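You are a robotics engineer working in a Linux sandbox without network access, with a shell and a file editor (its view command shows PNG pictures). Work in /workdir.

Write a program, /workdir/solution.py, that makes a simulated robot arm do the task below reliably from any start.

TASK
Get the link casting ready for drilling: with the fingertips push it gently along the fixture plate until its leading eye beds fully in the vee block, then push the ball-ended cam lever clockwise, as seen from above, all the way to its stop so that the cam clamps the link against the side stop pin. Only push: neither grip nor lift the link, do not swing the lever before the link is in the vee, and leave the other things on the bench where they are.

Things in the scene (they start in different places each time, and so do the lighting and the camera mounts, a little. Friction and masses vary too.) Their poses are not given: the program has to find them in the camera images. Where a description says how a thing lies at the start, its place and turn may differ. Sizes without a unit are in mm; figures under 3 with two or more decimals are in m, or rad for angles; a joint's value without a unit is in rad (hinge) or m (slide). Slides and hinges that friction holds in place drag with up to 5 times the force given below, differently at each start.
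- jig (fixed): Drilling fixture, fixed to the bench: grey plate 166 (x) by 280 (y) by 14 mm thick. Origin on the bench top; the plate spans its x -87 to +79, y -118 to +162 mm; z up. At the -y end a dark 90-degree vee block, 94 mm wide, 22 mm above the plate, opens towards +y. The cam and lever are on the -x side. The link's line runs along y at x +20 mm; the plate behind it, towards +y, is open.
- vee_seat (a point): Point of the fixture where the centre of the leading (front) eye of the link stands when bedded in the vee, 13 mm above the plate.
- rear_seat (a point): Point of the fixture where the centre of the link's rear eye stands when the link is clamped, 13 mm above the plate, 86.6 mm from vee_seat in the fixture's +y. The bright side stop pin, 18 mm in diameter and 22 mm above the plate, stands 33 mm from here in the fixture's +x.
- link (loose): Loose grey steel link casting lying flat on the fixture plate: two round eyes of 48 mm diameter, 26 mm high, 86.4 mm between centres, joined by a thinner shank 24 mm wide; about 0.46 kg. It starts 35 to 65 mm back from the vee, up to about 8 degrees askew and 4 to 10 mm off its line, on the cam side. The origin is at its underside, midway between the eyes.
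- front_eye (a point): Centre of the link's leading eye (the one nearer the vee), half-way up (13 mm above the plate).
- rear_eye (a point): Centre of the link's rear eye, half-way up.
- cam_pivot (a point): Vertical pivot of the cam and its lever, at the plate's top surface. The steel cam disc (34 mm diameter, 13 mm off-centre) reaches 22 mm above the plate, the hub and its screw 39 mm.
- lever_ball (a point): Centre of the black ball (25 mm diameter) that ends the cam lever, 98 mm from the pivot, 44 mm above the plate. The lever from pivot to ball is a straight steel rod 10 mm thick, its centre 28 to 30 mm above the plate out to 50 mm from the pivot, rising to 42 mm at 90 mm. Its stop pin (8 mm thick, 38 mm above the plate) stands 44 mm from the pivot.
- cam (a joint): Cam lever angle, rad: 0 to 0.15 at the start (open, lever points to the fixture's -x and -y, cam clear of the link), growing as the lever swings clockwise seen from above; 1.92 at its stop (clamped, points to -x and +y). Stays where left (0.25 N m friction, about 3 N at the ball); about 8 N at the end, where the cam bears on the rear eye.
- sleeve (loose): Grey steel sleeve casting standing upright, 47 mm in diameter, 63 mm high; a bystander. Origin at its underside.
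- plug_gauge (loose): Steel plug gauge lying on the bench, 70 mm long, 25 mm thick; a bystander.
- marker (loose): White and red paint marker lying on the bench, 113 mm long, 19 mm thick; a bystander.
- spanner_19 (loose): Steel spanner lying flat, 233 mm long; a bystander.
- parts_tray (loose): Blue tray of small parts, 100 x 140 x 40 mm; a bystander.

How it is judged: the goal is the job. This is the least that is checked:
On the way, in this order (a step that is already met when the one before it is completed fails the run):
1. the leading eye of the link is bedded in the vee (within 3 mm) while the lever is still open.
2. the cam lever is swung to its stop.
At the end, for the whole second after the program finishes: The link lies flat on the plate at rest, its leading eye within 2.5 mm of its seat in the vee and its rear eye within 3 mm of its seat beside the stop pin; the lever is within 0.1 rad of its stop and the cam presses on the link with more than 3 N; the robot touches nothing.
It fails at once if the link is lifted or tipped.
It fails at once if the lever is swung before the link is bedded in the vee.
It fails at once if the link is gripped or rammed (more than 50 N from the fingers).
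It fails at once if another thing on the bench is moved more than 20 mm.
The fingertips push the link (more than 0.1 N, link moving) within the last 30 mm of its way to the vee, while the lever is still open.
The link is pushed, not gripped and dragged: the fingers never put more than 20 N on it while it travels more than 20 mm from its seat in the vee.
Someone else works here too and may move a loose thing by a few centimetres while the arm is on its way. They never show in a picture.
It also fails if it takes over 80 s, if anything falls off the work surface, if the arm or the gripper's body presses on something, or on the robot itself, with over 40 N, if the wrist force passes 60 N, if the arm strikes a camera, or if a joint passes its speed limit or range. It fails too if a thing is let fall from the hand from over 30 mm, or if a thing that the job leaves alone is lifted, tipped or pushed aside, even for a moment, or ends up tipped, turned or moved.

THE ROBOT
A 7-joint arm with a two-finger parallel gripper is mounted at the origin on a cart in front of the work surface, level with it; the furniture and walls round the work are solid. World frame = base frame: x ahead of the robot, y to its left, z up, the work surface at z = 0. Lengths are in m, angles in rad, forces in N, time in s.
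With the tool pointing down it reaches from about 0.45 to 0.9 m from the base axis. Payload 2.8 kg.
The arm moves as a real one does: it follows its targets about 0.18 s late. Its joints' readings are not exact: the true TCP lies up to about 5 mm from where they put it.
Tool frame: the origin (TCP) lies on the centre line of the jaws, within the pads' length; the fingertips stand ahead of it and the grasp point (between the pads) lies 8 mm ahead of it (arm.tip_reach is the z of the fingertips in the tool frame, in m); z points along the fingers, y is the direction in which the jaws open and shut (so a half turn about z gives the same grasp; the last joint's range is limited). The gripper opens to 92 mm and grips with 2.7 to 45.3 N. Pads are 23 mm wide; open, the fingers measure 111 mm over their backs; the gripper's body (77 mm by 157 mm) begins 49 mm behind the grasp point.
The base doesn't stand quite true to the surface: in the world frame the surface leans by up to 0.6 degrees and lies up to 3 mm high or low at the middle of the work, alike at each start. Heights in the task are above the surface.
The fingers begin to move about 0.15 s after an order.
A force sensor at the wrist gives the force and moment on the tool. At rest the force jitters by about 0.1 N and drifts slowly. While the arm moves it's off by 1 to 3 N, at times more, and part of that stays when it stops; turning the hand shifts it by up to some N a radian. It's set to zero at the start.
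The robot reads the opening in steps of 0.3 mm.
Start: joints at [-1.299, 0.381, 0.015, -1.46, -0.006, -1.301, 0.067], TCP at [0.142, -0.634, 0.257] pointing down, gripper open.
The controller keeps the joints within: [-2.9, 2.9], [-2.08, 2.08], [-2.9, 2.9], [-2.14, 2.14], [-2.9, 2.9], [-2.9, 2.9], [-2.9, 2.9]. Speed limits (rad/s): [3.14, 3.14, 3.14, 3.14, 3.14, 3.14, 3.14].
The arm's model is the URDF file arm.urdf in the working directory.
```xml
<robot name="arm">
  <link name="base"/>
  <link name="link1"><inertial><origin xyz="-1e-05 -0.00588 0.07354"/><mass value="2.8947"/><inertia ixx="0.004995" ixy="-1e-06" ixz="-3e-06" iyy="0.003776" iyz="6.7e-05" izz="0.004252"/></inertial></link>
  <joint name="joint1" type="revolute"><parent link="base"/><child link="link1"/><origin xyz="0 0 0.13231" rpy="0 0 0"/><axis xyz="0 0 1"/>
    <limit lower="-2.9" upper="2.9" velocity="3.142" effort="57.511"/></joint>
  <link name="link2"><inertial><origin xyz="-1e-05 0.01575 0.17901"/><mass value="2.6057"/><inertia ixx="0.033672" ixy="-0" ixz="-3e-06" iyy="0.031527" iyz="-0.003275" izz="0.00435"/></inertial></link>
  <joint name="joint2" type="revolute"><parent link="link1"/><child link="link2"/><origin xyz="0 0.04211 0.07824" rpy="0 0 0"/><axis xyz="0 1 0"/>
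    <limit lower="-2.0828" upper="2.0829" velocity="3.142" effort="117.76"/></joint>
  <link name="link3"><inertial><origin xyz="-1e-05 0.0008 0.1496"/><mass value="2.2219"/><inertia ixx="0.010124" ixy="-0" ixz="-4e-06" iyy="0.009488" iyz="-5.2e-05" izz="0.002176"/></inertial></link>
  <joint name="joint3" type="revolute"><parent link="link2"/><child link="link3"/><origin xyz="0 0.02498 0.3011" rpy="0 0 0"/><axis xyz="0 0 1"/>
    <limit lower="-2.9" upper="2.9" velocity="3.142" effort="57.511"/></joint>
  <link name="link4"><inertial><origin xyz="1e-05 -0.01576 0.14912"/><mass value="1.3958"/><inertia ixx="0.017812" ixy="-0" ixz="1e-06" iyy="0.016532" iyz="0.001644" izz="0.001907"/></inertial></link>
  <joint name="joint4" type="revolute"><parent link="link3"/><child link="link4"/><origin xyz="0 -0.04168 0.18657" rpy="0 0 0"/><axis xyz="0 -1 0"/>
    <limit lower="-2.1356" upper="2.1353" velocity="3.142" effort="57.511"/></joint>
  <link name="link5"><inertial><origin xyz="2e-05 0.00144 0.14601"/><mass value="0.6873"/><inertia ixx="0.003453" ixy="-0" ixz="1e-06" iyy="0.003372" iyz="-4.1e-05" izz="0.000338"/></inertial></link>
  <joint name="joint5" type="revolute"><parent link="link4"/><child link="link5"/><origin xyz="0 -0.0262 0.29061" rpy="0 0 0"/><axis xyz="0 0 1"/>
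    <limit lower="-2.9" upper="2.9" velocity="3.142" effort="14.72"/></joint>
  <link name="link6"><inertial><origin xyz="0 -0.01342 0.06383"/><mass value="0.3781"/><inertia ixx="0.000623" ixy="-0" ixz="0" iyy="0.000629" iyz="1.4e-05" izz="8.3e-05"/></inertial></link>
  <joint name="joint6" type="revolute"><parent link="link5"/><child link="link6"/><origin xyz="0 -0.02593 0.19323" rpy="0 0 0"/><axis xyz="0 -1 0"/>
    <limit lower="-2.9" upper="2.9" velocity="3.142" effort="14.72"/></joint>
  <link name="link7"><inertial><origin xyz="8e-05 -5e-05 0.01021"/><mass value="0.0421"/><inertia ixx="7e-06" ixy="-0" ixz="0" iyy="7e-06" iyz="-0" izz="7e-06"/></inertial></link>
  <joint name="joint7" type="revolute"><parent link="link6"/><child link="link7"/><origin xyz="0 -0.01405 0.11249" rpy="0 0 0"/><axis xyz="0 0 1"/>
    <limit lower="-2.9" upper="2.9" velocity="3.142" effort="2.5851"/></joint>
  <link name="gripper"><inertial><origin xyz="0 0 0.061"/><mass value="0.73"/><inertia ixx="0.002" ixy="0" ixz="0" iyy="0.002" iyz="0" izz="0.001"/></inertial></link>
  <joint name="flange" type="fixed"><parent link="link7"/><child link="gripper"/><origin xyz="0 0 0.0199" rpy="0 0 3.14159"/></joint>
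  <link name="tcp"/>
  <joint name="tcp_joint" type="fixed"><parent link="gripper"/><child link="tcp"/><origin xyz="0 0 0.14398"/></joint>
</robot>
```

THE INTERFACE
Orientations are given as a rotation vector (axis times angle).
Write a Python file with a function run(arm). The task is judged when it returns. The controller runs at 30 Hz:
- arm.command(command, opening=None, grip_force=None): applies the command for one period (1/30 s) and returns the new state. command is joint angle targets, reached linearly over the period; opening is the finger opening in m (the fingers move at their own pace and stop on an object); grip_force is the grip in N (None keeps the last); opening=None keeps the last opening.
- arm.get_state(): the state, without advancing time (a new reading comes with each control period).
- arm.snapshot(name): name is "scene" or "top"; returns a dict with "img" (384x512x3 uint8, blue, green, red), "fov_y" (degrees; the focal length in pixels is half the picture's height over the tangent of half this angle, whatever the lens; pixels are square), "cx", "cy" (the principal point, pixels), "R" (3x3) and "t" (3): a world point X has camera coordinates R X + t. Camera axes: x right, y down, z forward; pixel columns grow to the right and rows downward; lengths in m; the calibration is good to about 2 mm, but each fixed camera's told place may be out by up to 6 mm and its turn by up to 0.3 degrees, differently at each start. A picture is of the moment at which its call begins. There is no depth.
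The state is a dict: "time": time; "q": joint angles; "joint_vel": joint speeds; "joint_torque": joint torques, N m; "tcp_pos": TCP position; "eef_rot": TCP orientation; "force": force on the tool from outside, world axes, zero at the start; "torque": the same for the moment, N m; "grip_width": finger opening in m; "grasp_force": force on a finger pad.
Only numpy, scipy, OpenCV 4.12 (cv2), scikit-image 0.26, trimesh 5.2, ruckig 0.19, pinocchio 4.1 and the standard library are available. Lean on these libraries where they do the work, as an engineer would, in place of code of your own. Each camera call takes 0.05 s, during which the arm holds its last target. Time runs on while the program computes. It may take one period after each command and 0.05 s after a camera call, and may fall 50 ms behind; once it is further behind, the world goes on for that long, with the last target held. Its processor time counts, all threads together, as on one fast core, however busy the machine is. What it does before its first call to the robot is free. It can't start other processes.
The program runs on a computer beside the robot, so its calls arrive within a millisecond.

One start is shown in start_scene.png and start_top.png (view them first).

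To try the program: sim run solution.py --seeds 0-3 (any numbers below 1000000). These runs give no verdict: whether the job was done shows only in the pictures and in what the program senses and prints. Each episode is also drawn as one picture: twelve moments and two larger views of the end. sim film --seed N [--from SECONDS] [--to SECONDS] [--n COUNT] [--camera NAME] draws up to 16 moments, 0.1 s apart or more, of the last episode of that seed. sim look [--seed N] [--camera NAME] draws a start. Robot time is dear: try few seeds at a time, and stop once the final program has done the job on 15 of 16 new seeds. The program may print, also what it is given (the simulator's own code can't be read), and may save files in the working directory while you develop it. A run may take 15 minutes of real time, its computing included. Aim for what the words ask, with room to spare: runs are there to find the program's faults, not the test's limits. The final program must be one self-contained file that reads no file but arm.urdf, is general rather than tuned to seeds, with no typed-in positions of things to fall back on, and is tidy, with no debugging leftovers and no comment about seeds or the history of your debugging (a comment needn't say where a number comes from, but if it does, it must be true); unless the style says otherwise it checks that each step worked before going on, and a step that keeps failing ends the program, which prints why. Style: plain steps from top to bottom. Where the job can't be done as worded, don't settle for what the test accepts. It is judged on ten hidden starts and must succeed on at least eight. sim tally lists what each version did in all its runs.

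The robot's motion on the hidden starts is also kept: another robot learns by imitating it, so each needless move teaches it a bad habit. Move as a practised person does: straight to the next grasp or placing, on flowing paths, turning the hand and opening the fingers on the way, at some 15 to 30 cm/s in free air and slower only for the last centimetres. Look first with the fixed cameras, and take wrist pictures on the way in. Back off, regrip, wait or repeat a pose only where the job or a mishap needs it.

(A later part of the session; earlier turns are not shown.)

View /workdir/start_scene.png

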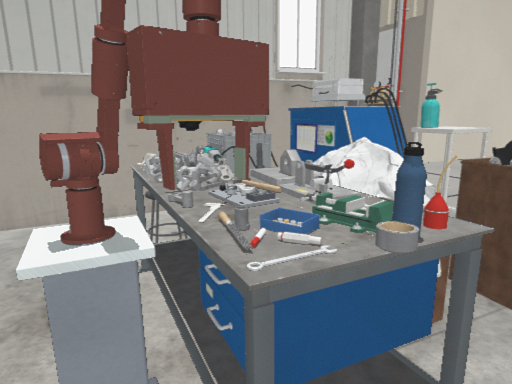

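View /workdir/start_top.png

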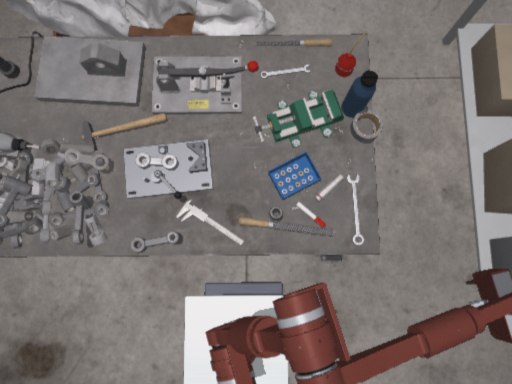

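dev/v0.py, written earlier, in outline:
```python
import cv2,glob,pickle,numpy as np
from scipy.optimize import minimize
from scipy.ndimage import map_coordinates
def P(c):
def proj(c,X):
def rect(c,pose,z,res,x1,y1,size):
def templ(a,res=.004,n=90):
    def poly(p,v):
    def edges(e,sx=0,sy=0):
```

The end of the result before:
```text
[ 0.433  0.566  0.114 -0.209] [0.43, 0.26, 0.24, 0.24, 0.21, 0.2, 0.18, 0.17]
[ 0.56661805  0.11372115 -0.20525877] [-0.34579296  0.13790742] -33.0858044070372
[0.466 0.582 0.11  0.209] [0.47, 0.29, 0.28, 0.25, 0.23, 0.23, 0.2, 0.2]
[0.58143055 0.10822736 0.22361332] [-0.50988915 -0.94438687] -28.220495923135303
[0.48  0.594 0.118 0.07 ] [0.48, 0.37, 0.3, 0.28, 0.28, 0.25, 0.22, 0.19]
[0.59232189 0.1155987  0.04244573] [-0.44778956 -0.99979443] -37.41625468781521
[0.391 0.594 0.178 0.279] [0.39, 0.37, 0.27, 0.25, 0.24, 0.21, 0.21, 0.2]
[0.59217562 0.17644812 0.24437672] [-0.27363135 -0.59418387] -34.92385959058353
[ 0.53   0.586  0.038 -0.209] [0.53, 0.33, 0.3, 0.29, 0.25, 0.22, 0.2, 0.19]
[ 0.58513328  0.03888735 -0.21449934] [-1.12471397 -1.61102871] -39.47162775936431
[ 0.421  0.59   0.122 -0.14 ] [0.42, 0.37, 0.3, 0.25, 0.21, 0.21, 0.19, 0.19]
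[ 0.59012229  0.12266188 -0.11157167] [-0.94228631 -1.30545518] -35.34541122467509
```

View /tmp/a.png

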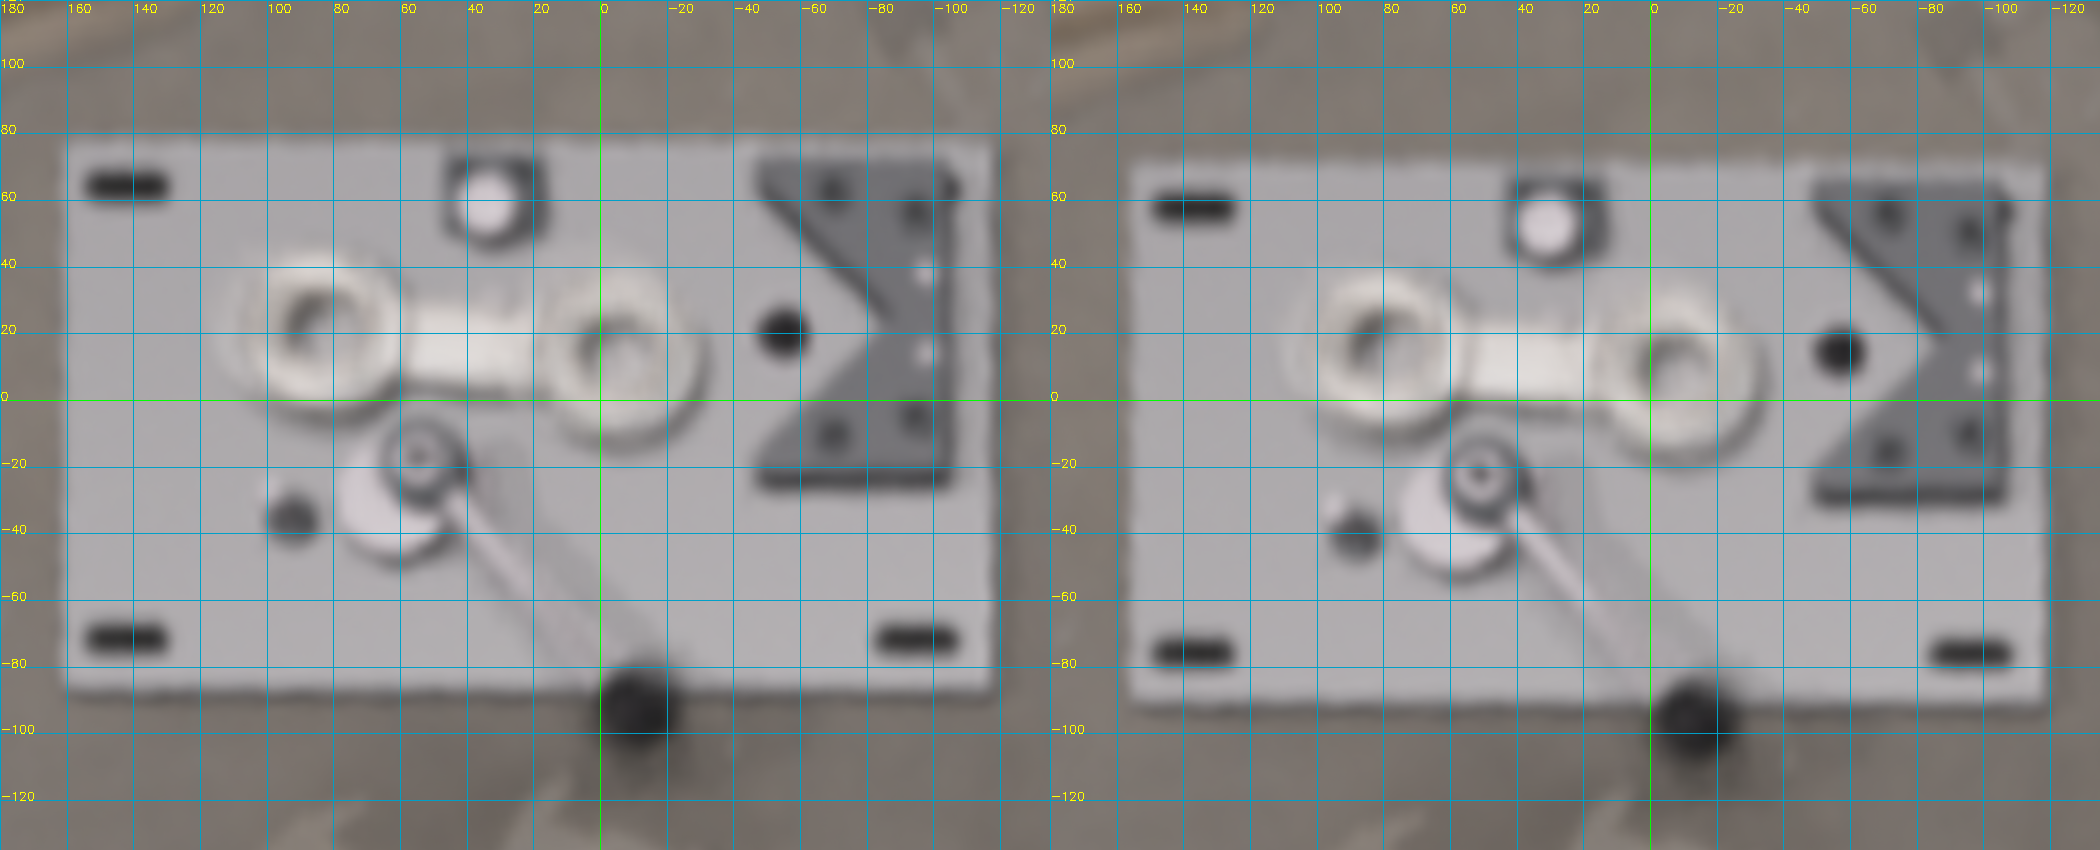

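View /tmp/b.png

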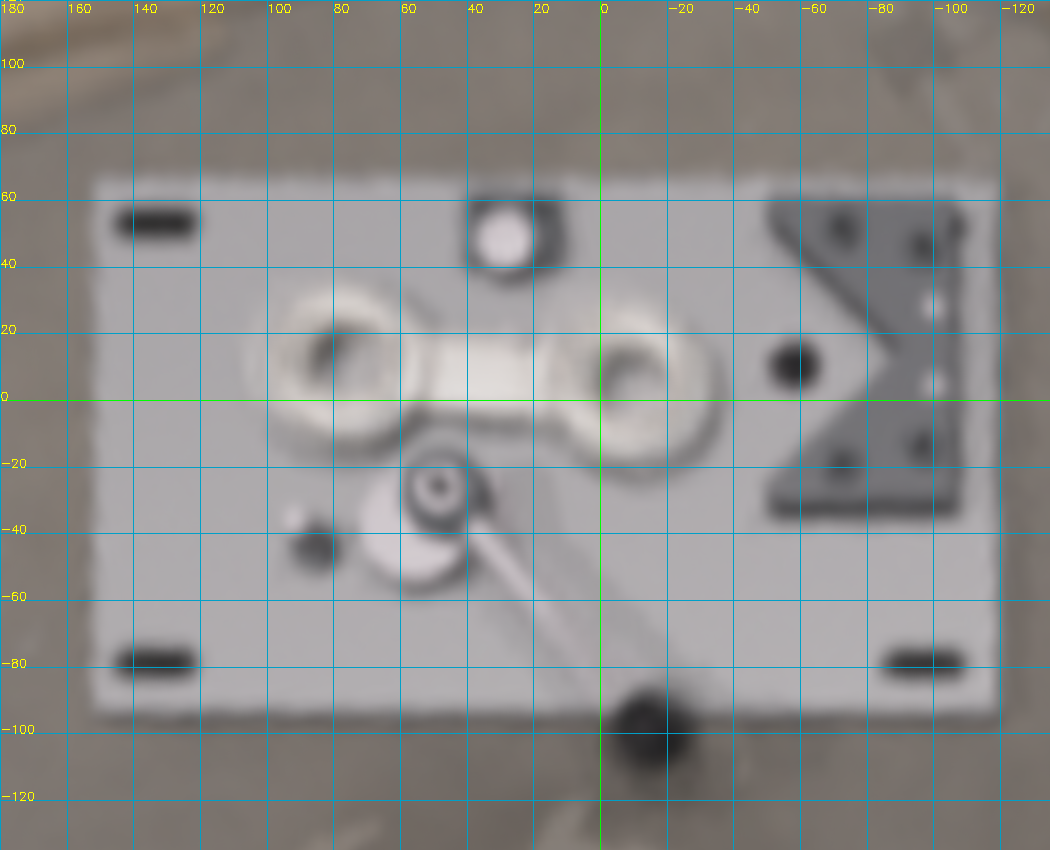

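```bash
cd /workdir; cat > dev/core.py <<'E'
import cv2
import numpy as np
import pinocchio as pin
from scipy.interpolate import CubicSpline
from scipy.ndimage import map_coordinates
from scipy.optimize import minimize
cv2.setNumThreads(1)
DT=1/30
MODEL=pin.buildModelFromUrdf('arm.urdf');DATA=MODEL.createData();TCP=MODEL.getFrameId('tcp')
def fk(q):
    pin.framesForwardKinematics(MODEL,DATA,np.asarray(q,float));return DATA.oMf[TCP].copy()
def down(yaw):
    c,s=np.cos(yaw),np.sin(yaw)
    return np.array([[-s,c,0],[c,s,0],[0,0,-1.]])
def ik(q,pose):
    q=q.copy();free=[0,1,3,4,5,6]
    for _ in range(20):
        T=fk(q);e=np.r_[pose[:3]-T.translation,pin.log3(down(pose[3])@T.rotation.T)]
        if abs(e).max()<1e-5:break
        J=pin.computeFrameJacobian(MODEL,DATA,q,TCP,pin.LOCAL_WORLD_ALIGNED)[:,free]
        q[free]+=np.linalg.solve(J,e)
    return q
E
cat > dev/hover.py <<'E'
import sys,pickle,time
sys.path.insert(0,'/workdir/dev')
from core import *
from v0 import rect,templ,hp
def run(arm):
    log=[]
    def shot(tag):
        for n in('top','scene'):
            s=arm.get_state();log.append((tag,n,s,arm.snapshot(n)))
    shot('start');c=log[0][3]
    g=hp(rect(c,(0,0,0),.014,.004,1.1,.7,(330,220)).mean(2).astype(np.float32));b=[]
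    for a in np.radians(np.arange(-20,20,2)):
        m=cv2.matchTemplate(g,hp(templ(a)),cv2.TM_CCOEFF_NORMED);_,v,_,l=cv2.minMaxLoc(m)
        b.append((v,1.1-(l[1]+44.5)*.004,.7-(l[0]+44.5)*.004,a))
    _,x,y,a=max(b)
    W=lambda u,v,z,t=0:np.array([x+u*np.cos(a)-v*np.sin(a),y+u*np.sin(a)+v*np.cos(a),z,a+t])
    q=np.array(arm.get_state()['q']);T=fk(q)
    p0=np.r_[T.translation,np.arctan2(T.rotation[1,1],T.rotation[0,1])]
    def go(pts,dur,op=None,shots=()):
        nonlocal q
        pts=np.array(pts);s=np.r_[0,np.cumsum(np.linalg.norm(np.diff(pts[:,:3],axis=0),axis=1))];sp=CubicSpline(s/s[-1],pts,bc_type='natural')
        n=int(dur*30)
        for i in range(1,n+1):
            u=i/n;q=ik(q,sp(u*u*(3-2*u)));st=arm.command(q,opening=op);log.append(('m',None,st,q))
            if i in shots:shot('mv%d'%i)
    def hold(n):
        for i in range(n):st=arm.command(q);log.append(('m',None,st,q))
    h=W(.015,.15,.085)
    go([p0,[.46,-.3,.22,p0[3]/2],h],5,.024,(90,105,120,135));hold(12);shot('hover');print(q)
    l=W(.015,.15,.014+.019+.018)
    go([h,l],1);hold(12);shot('low')
    # feel for the plate
    f0=arm.get_state()['force'];p=l.copy()
    while p[2]>.02:
        p[2]-=.0002;q=ik(q,p);st=arm.command(q);log.append(('m',None,st,q))
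        if st['force'][2]-f0[2]>4:break
    print('touch',st['tcp_pos'],p,st['force']-f0);shot('touch')
    go([p,h],1);
    k=W(-.11,-.04,.11,.8)
    go([h,k],2,0.);hold(12);shot('lever')
    pickle.dump(log,open('data/h_%d.pkl'%time.time_ns(),'wb'))
E
sim run dev/hover.py --seeds 0-2; ls pics data
```

```text
seed 0: ran (15.9 s)
  peaks (forces smoothed over 0.04 s; joint_speed as a share of its limit): {'wrist_N': 7.78, 'joint_speed': 0.26}
  printed:
    [ 0.56825257  0.54391877  0.01765426 -1.60869724 -0.01093415 -0.98907309
     -1.22577216]
    touch [0.57233204 0.32709568 0.03186402] [0.57226615 0.32717319 0.03       0.2443461 ] [-1.10668006 -0.33675112  4.58196763]
seed 1: ran (15.9 s)
  peaks (forces smoothed over 0.04 s; joint_speed as a share of its limit): {'wrist_N': 7.97, 'joint_speed': 0.27}
  printed:
    [ 0.48263357  0.48120891  0.01765768 -1.7091305  -0.01003763 -0.95134102
     -1.27611896]
    touch [0.56548744 0.25986573 0.03167117] [0.56548546 0.25984082 0.03       0.20943951] [-0.94377867 -0.52142772  4.30656542]
seed 2: ran (16.03 s)
  peaks (forces smoothed over 0.04 s; joint_speed as a share of its limit): {'wrist_N': 7.19, 'joint_speed': 0.23}
  printed:
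    [ 0.44703833  0.55197913  0.01764655 -1.5955612  -0.01103798 -0.99414969
     -0.89327132]
    touch [0.61186084 0.25752407 0.03115704] [ 0.61185897  0.25760346  0.0292     -0.20943951] [0.4053377  0.03560479 4.01744383]
seed 0 drawn, picture: /workdir/pics/film_9_0.png
seed 1 drawn, picture: /workdir/pics/film_9_1.png
seed 2 drawn, picture: /workdir/pics/film_9_2.png
3 run
data:
g_1799215134610629403.pkl
g_1799215135201443913.pkl
g_1799215136016515783.pkl
g_1799215137901346644.pkl
g_1799215144854820445.pkl
g_1799215145168994021.pkl
h_1799215337902943677.pkl
h_1799215338807505672.pkl
h_1799215346265164013.pkl
poses.pkl

pics:
film_9_0.png
film_9_1.png
film_9_2.png
look_1.png
look_2.png
look_3.png
look_4.png
```

```bash
cd /workdir; cat > dev/show.py <<'E'
import sys;sys.path.insert(0,'dev')
from core import *
from v0 import proj,glob,pickle
L=pickle.load(open(sorted(glob.glob('data/h_*'))[int(sys.argv[1])],'rb'))
rows={'top':[],'scene':[]}
for tag,n,s,c in L:
    if n and tag in('mv105','mv120','mv135','hover','touch','lever'):
        T=fk(s['q']);u=proj(c,T.translation+[0,0,.03 if n=='top' else .02]).astype(int)
        h=50 if n=='top' else 40;k=600/(2*h)
        im=cv2.resize(c['img'][u[1]-h:u[1]+h,u[0]-h:u[0]+h],(600,600),interpolation=cv2.INTER_CUBIC)
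        pts=[(a*.0385,b*.0785,z) for a in(-1,1) for b in(-1,1) for z in(-.041,-.125)]+[(a*.0115,b*(s['grip_width']/2+.0095),.019)for a in(-1,1) for b in(-1,1)]
        for p in proj(c,np.array(pts)@T.rotation.T+T.translation):cv2.circle(im,tuple(((p-u+h+.5)*k).astype(int)),2,(0,255,0),-1)
        rows[n].append(im)
for n,f in(('top','a'),('scene','b')):
    r=rows[n];cv2.imwrite(f'/tmp/{f}.png',np.vstack([np.hstack(r[:3]),np.hstack(r[3:])]))
E
python3 dev/show.py 0
```

View /tmp/a.png

View /tmp/b.png

View /workdir/pics/film_9_0.png

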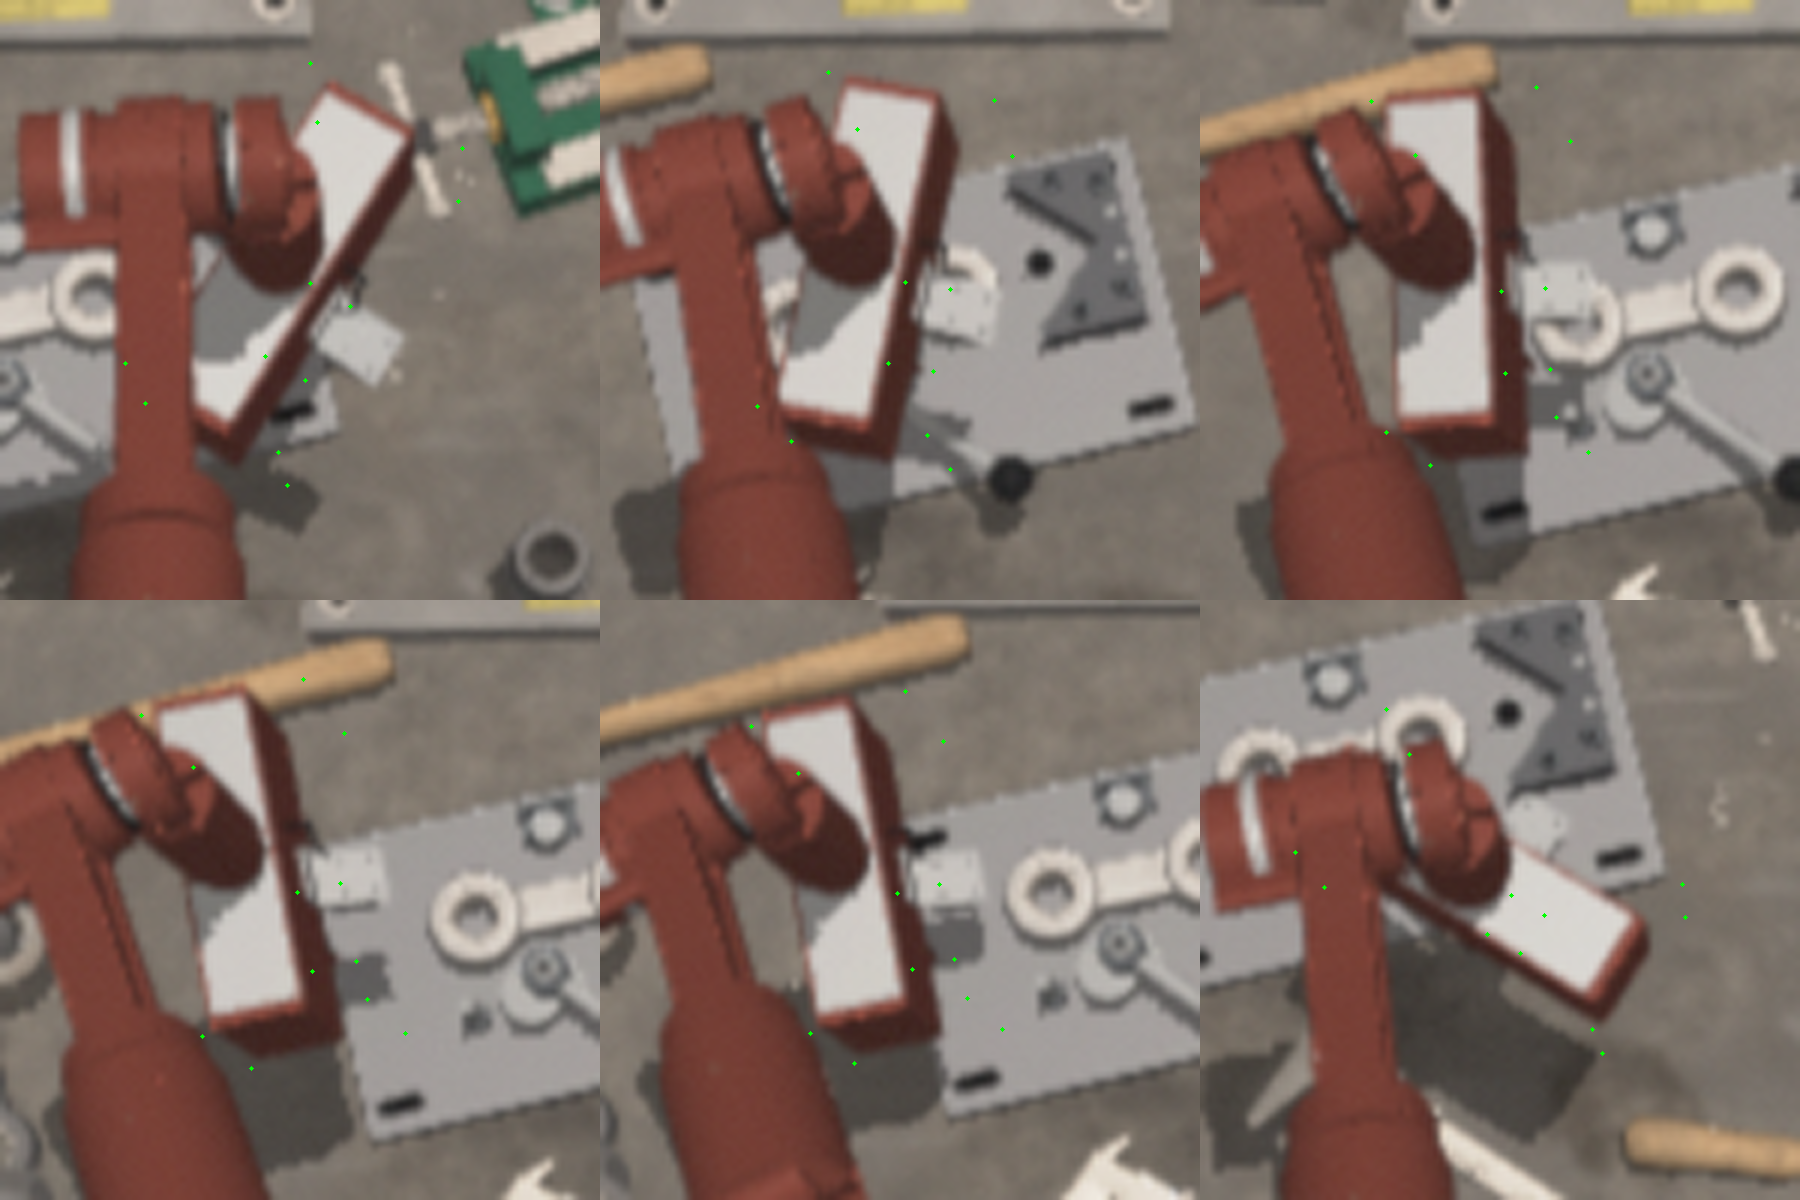

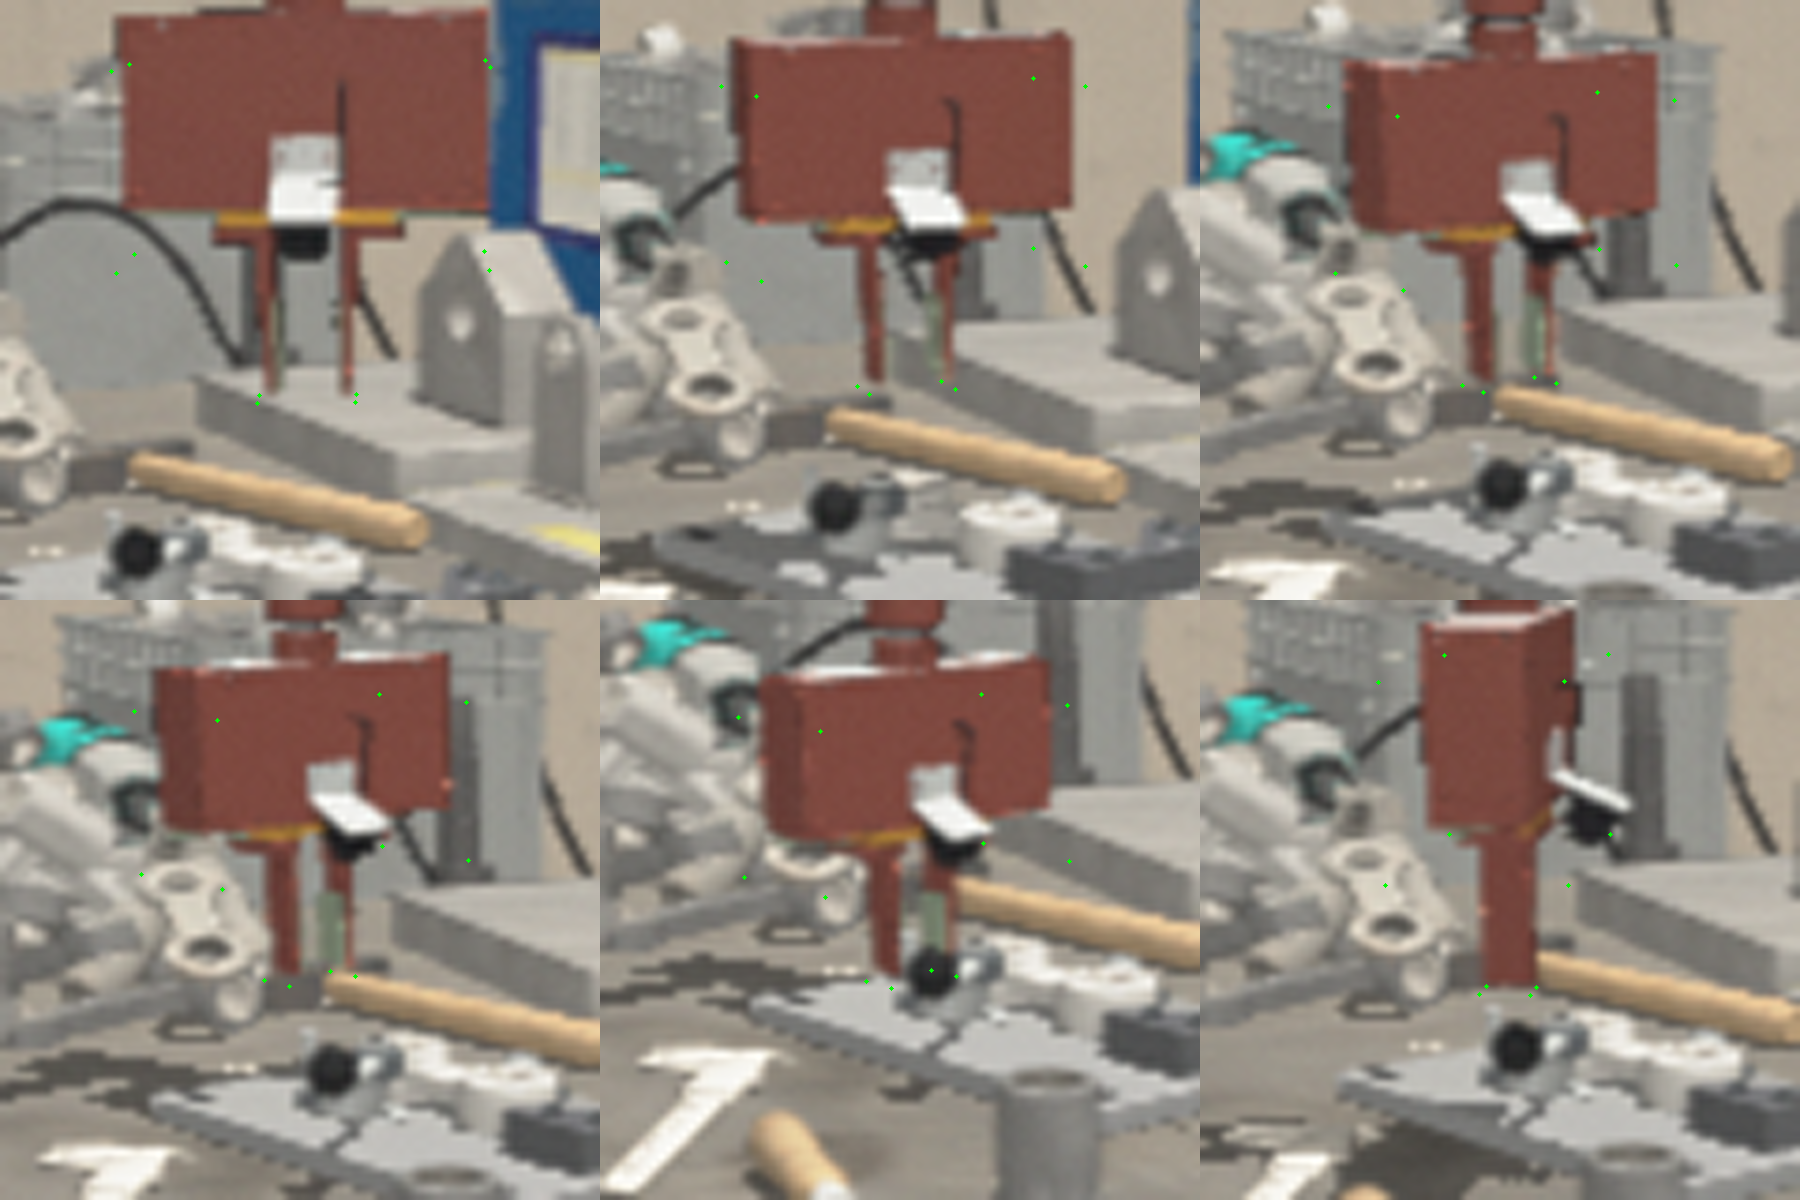

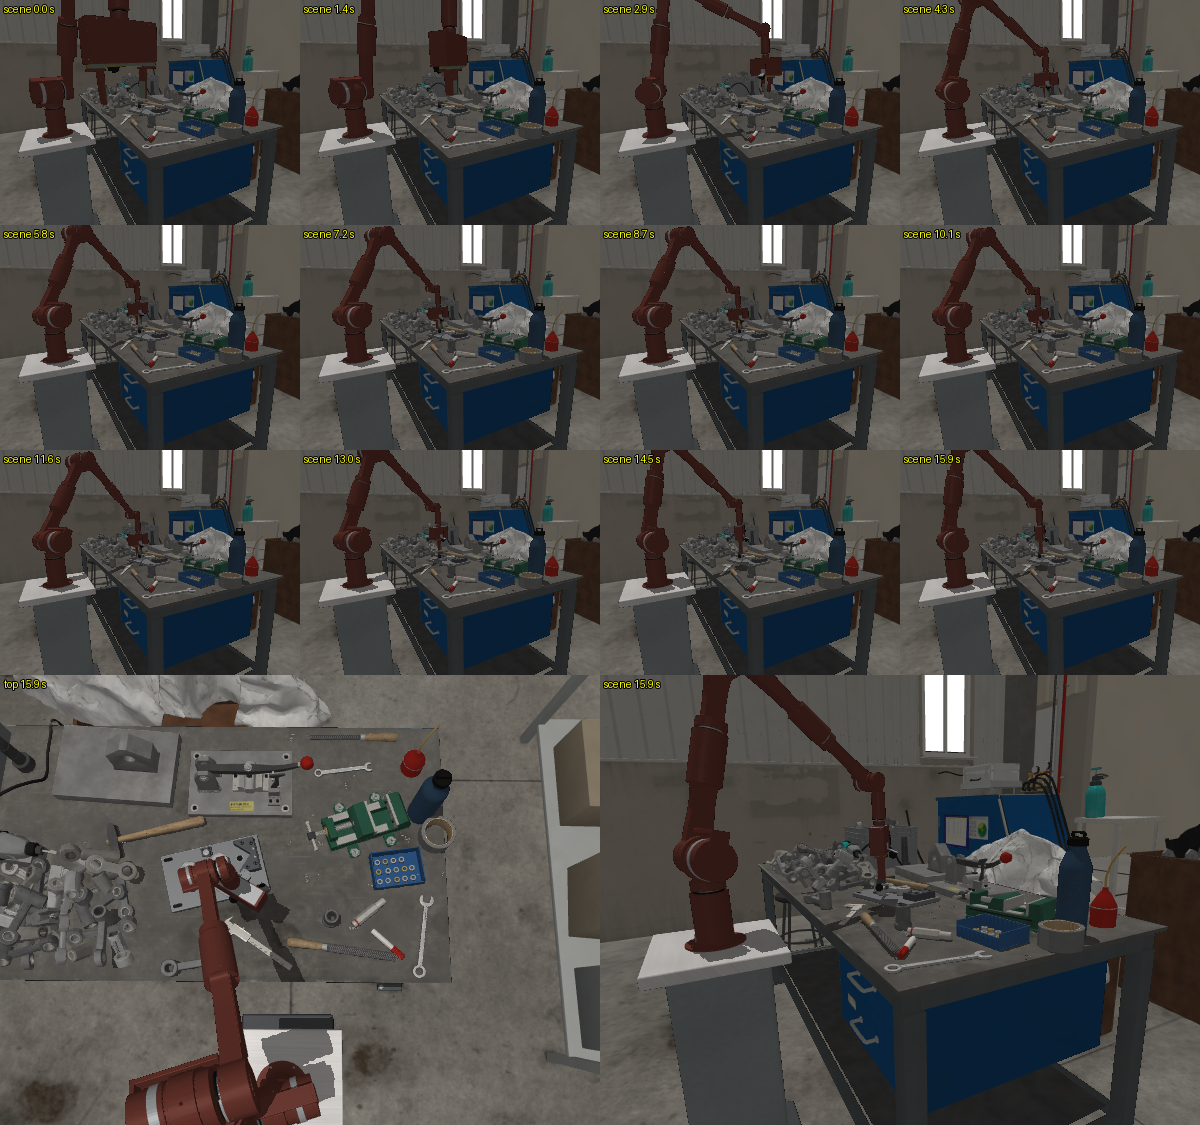

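```bash
cd /workdir; cat > dev/hand.py <<'E'
import sys;sys.path.insert(0,'dev')
from core import *
from v0 import proj,glob,pickle
np.set_printoptions(precision=2,suppress=True,linewidth=150)
def rim(hx,hy,z):
    xs=np.linspace(-.014,.014,12);ys=np.linspace(-.068,.068,40)
    p=np.r_[np.c_[xs,0*xs-hy],np.c_[xs,0*xs+hy],np.c_[0*ys-hx,ys],np.c_[0*ys+hx,ys]]
    return np.c_[p,np.full(len(p),z)]
for f in sorted(glob.glob('data/h_*')):
  L=pickle.load(open(f,'rb'));print()
  for tag,n,s,c in L:
    if n=='top' and tag!='start':
        T=fk(s['q']);G=np.sqrt(c['img'][...,1].astype(float))
        def cost(p):
            p=p/1000
            g=lambda e:map_coordinates(G,proj(c,rim(p[2]+e,p[3]+e,-.137)@T.rotation.T+T.translation+[p[0],p[1],0]).T[::-1],order=1).mean()
            return g(.002)-g(-.002)
        p0=min((np.array([x,y,18.,74.]) for x in range(-15,16,3) for y in range(-15,16,3)),key=cost)
        r=minimize(cost,p0,method='Nelder-Mead',options=dict(initial_simplex=np.r_[[p0],p0+2*np.eye(4)]))
        print(tag,r.x,round(r.fun,2),np.degrees(np.arctan2(T.rotation[1,1],T.rotation[0,1])).round(),T.translation*1000-s['tcp_pos']*1000)
# start scene overlay
L=pickle.load(open(sorted(glob.glob('data/h_*'))[1],'rb'));_,_,s,c=L[1];T=fk(s['q'])
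im=cv2.resize(c['img'][0:210,100:300],None,fx=5,fy=5,interpolation=cv2.INTER_CUBIC)
pts=[(a*.021,b*.0785,z) for a in(-1,1) for b in(-1,1) for z in(-.055,-.137)]+[(a*.0115,b*(s['grip_width']/2+t),.019)for a in(-1,1) for b in(-1,1) for t in(0,.006)]
for p in proj(c,np.array(pts)@T.rotation.T+T.translation):cv2.circle(im,tuple(((p-[100,0]+.5)*5).astype(int)),3,(0,255,0),-1)
cv2.imwrite('/tmp/b.png',im)
import itertools
M=[(s['time'],*s['force'],*(fk(q).translation-s['tcp_pos'])*1000) for t,n,s,q in L if t=='m']
print(np.array(M)[::8])
E
python3 dev/hand.py
```

View /tmp/b.png

```text

mv90 [-0.36  0.57 20.98 67.04] -2.1 -55.0 [0. 0. 0.]
mv105 [-3.82  5.57 20.2  73.52] -2.61 -31.0 [ 0.  0. -0.]
mv120 [-3.03  6.46 20.29 73.74] -2.8 -11.0 [ 0.  0. -0.]
mv135 [-2.37  7.43 20.41 73.69] -2.81 4.0 [ 0.  0. -0.]
hover [-2.11  7.72 20.47 73.75] -2.77 12.0 [-0.  0.  0.]
low [-1.91  7.96 20.58 73.76] -2.7 12.0 [-0.  0.  0.]
touch [-1.7   8.08 20.56 74.17] -2.73 12.0 [-0.  0.  0.]
lever [-7.11  3.17 20.46 68.45] -1.82 58.0 [-0. -0.  0.]

mv90 [ 8.1  -6.72 19.88 67.1 ] -1.77 -51.0 [-0.  0.  0.]
mv105 [ 5.8  -0.8  20.06 73.74] -2.05 -27.0 [0. 0. 0.]
mv120 [ 6.42  0.31 19.94 74.16] -2.2 -8.0 [-0.  0.  0.]
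mv135 [ 7.78  1.56 20.4  74.16] -2.19 6.0 [0. 0. 0.]
hover [ 8.18  2.03 20.39 74.13] -2.25 14.0 [0. 0. 0.]
low [ 8.07  2.   20.36 74.16] -2.17 14.0 [ 0. -0. -0.]
touch [ 8.13  2.04 20.43 74.22] -2.13 14.0 [ 0. -0.  0.]
lever [ 3.67  0.66 20.07 72.63] -1.47 60.0 [0. 0. 0.]

mv90 [ 5.27 -0.27 21.42 74.77] -1.9 -59.0 [-0.  0. -0.]
mv105 [ 8.41 -2.34 20.37 70.68] -2.17 -41.0 [ 0. -0.  0.]
mv120 [ 7.28  1.46 20.88 73.82] -2.39 -27.0 [ 0. -0.  0.]
mv135 [ 7.9   2.94 20.95 74.22] -2.79 -17.0 [0. 0. 0.]
hover [ 8.68  4.28 21.15 74.21] -2.94 -12.0 [-0.  0. -0.]
low [ 9.21  4.11 21.18 73.97] -2.68 -12.0 [0. 0. 0.]
touch [ 8.86  4.25 21.06 74.35] -2.54 -12.0 [0. 0. 0.]
lever [ 6.03  2.29 18.17 74.18] -0.91 34.0 [ 0.  0. -0.]
[[  0.13  -0.09  -0.11   0.07   0.14   0.09   0.  ]
 [  0.4   -0.83  -0.12   0.45   7.81   6.22  -0.56]
 [  0.67  -0.62   0.48   0.52  15.36  12.87  -1.02]
 [  0.93  -1.03  -0.51  -1.49  21.98  19.08  -1.63]
 [  1.2   -0.07   1.21  -0.59  27.63  24.79  -2.24]
 [  1.47  -1.59  -0.35  -0.58  31.57  30.03  -3.02]
 [  1.73  -1.13   0.72  -0.    33.32  34.92  -4.  ]
 [  2.    -2.77  -1.27   0.42  32.6   39.6   -5.24]
 [  2.27  -3.58  -0.59   1.12  29.18  44.12  -6.81]
 [  2.53  -7.21  -2.92   0.34  23.36  48.09  -8.7 ]
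 [  2.8   -2.42  -3.19  -2.02  16.9   50.26 -12.14]
 [  3.07  -3.97  -2.85   0.46  11.37  50.58 -13.43]
 [  3.43  -4.18  -4.22   1.63   8.86  50.07 -13.14]
 [  3.7   -3.22  -6.36   0.63   7.01  47.53 -11.89]
 [  4.07  -2.49  -7.25   1.94   4.7   46.55 -10.77]
 [  4.43  -2.95  -5.08  -0.37   2.49  18.1   -5.08]
 [  4.7   -2.23  -7.86   0.33   0.93  32.43  -7.57]
 [  5.07  -1.22  -6.69  -1.21   0.07  11.31  -2.88]
 [  5.33  -1.45  -5.95  -0.64   0.74  11.71  -2.8 ]
 [  5.6   -1.41  -6.19   0.08  -0.46   1.18  -0.4 ]
 [  5.87  -1.1   -6.44  -0.01  -0.3    0.17  -0.09]
 [  6.23  -1.4   -6.63   0.08  -0.09   0.15  -4.06]
 [  6.5   -1.96  -6.45  -0.17  -0.93  -0.47  -9.08]
 [  6.77  -1.31  -6.55  -0.32  -0.14   0.04  -7.72]
 [  7.03  -0.88  -6.87  -0.08   0.02   0.11  -2.3 ]
 [  7.3   -1.11  -6.15  -0.05  -0.08   0.08  -0.22]
 [  7.67  -1.15  -6.13  -0.3   -0.08   0.04  -0.87]
 [  7.93  -0.94  -5.8    0.09  -0.02   0.06  -1.01]
 [  8.2   -1.18  -6.18   0.08  -0.05   0.1   -1.03]
 [  8.47  -1.44  -6.39   0.19  -0.05   0.1   -1.03]
 [  8.73  -0.87  -6.26   0.25  -0.02   0.07  -1.02]
 [  9.    -1.32  -6.49   0.24  -0.03   0.06  -1.03]
 [  9.27  -0.98  -6.38   0.2   -0.06   0.09  -1.04]
 [  9.53  -0.93  -6.41  -0.22  -0.04   0.08  -1.02]
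 [  9.8   -1.19  -6.4    0.04  -0.03   0.07  -1.02]
 [ 10.07  -1.23  -6.31   0.01  -0.04   0.09  -1.02]
 [ 10.33  -0.96  -6.43  -0.08  -0.05   0.09  -1.04]
 [ 10.6   -0.91  -6.34   0.24  -0.03   0.06  -1.03]
 [ 10.87  -1.28  -6.29   1.4   -0.05   0.09  -1.12]
 [ 11.23  -3.52  -7.51   7.33  -0.08   0.09   0.87]
 [ 11.5   -1.19  -6.6   -1.82   0.86   0.68  14.98]
 [ 11.77  -1.41  -7.05   0.15   0.58   0.63  14.79]
 [ 12.03  -1.4   -7.04  -0.58  -0.02   0.06   7.77]
 [ 12.3   -1.5   -5.97  -0.5   -1.8   -5.82   0.88]
 [ 12.57  -1.11  -4.24  -0.1   -6.3  -17.62   1.17]
 [ 12.83  -1.88  -5.92   0.73  -9.22 -24.88   1.9 ]
 [ 13.1    0.35  -5.02  -0.55 -10.73 -28.36   2.13]
 [ 13.37   0.76  -5.61  -1.03  -9.58 -27.31   1.92]
 [ 13.63  -0.2   -5.75  -0.94  -8.09 -22.99   1.36]
 [ 13.9    0.12  -6.76   0.26  -5.18 -14.8    0.37]
 [ 14.17   1.11  -5.28   0.61  -1.44  -2.57  -0.8 ]
 [ 14.43   1.26  -5.78  -0.53  -0.    -0.6   -0.22]]
```

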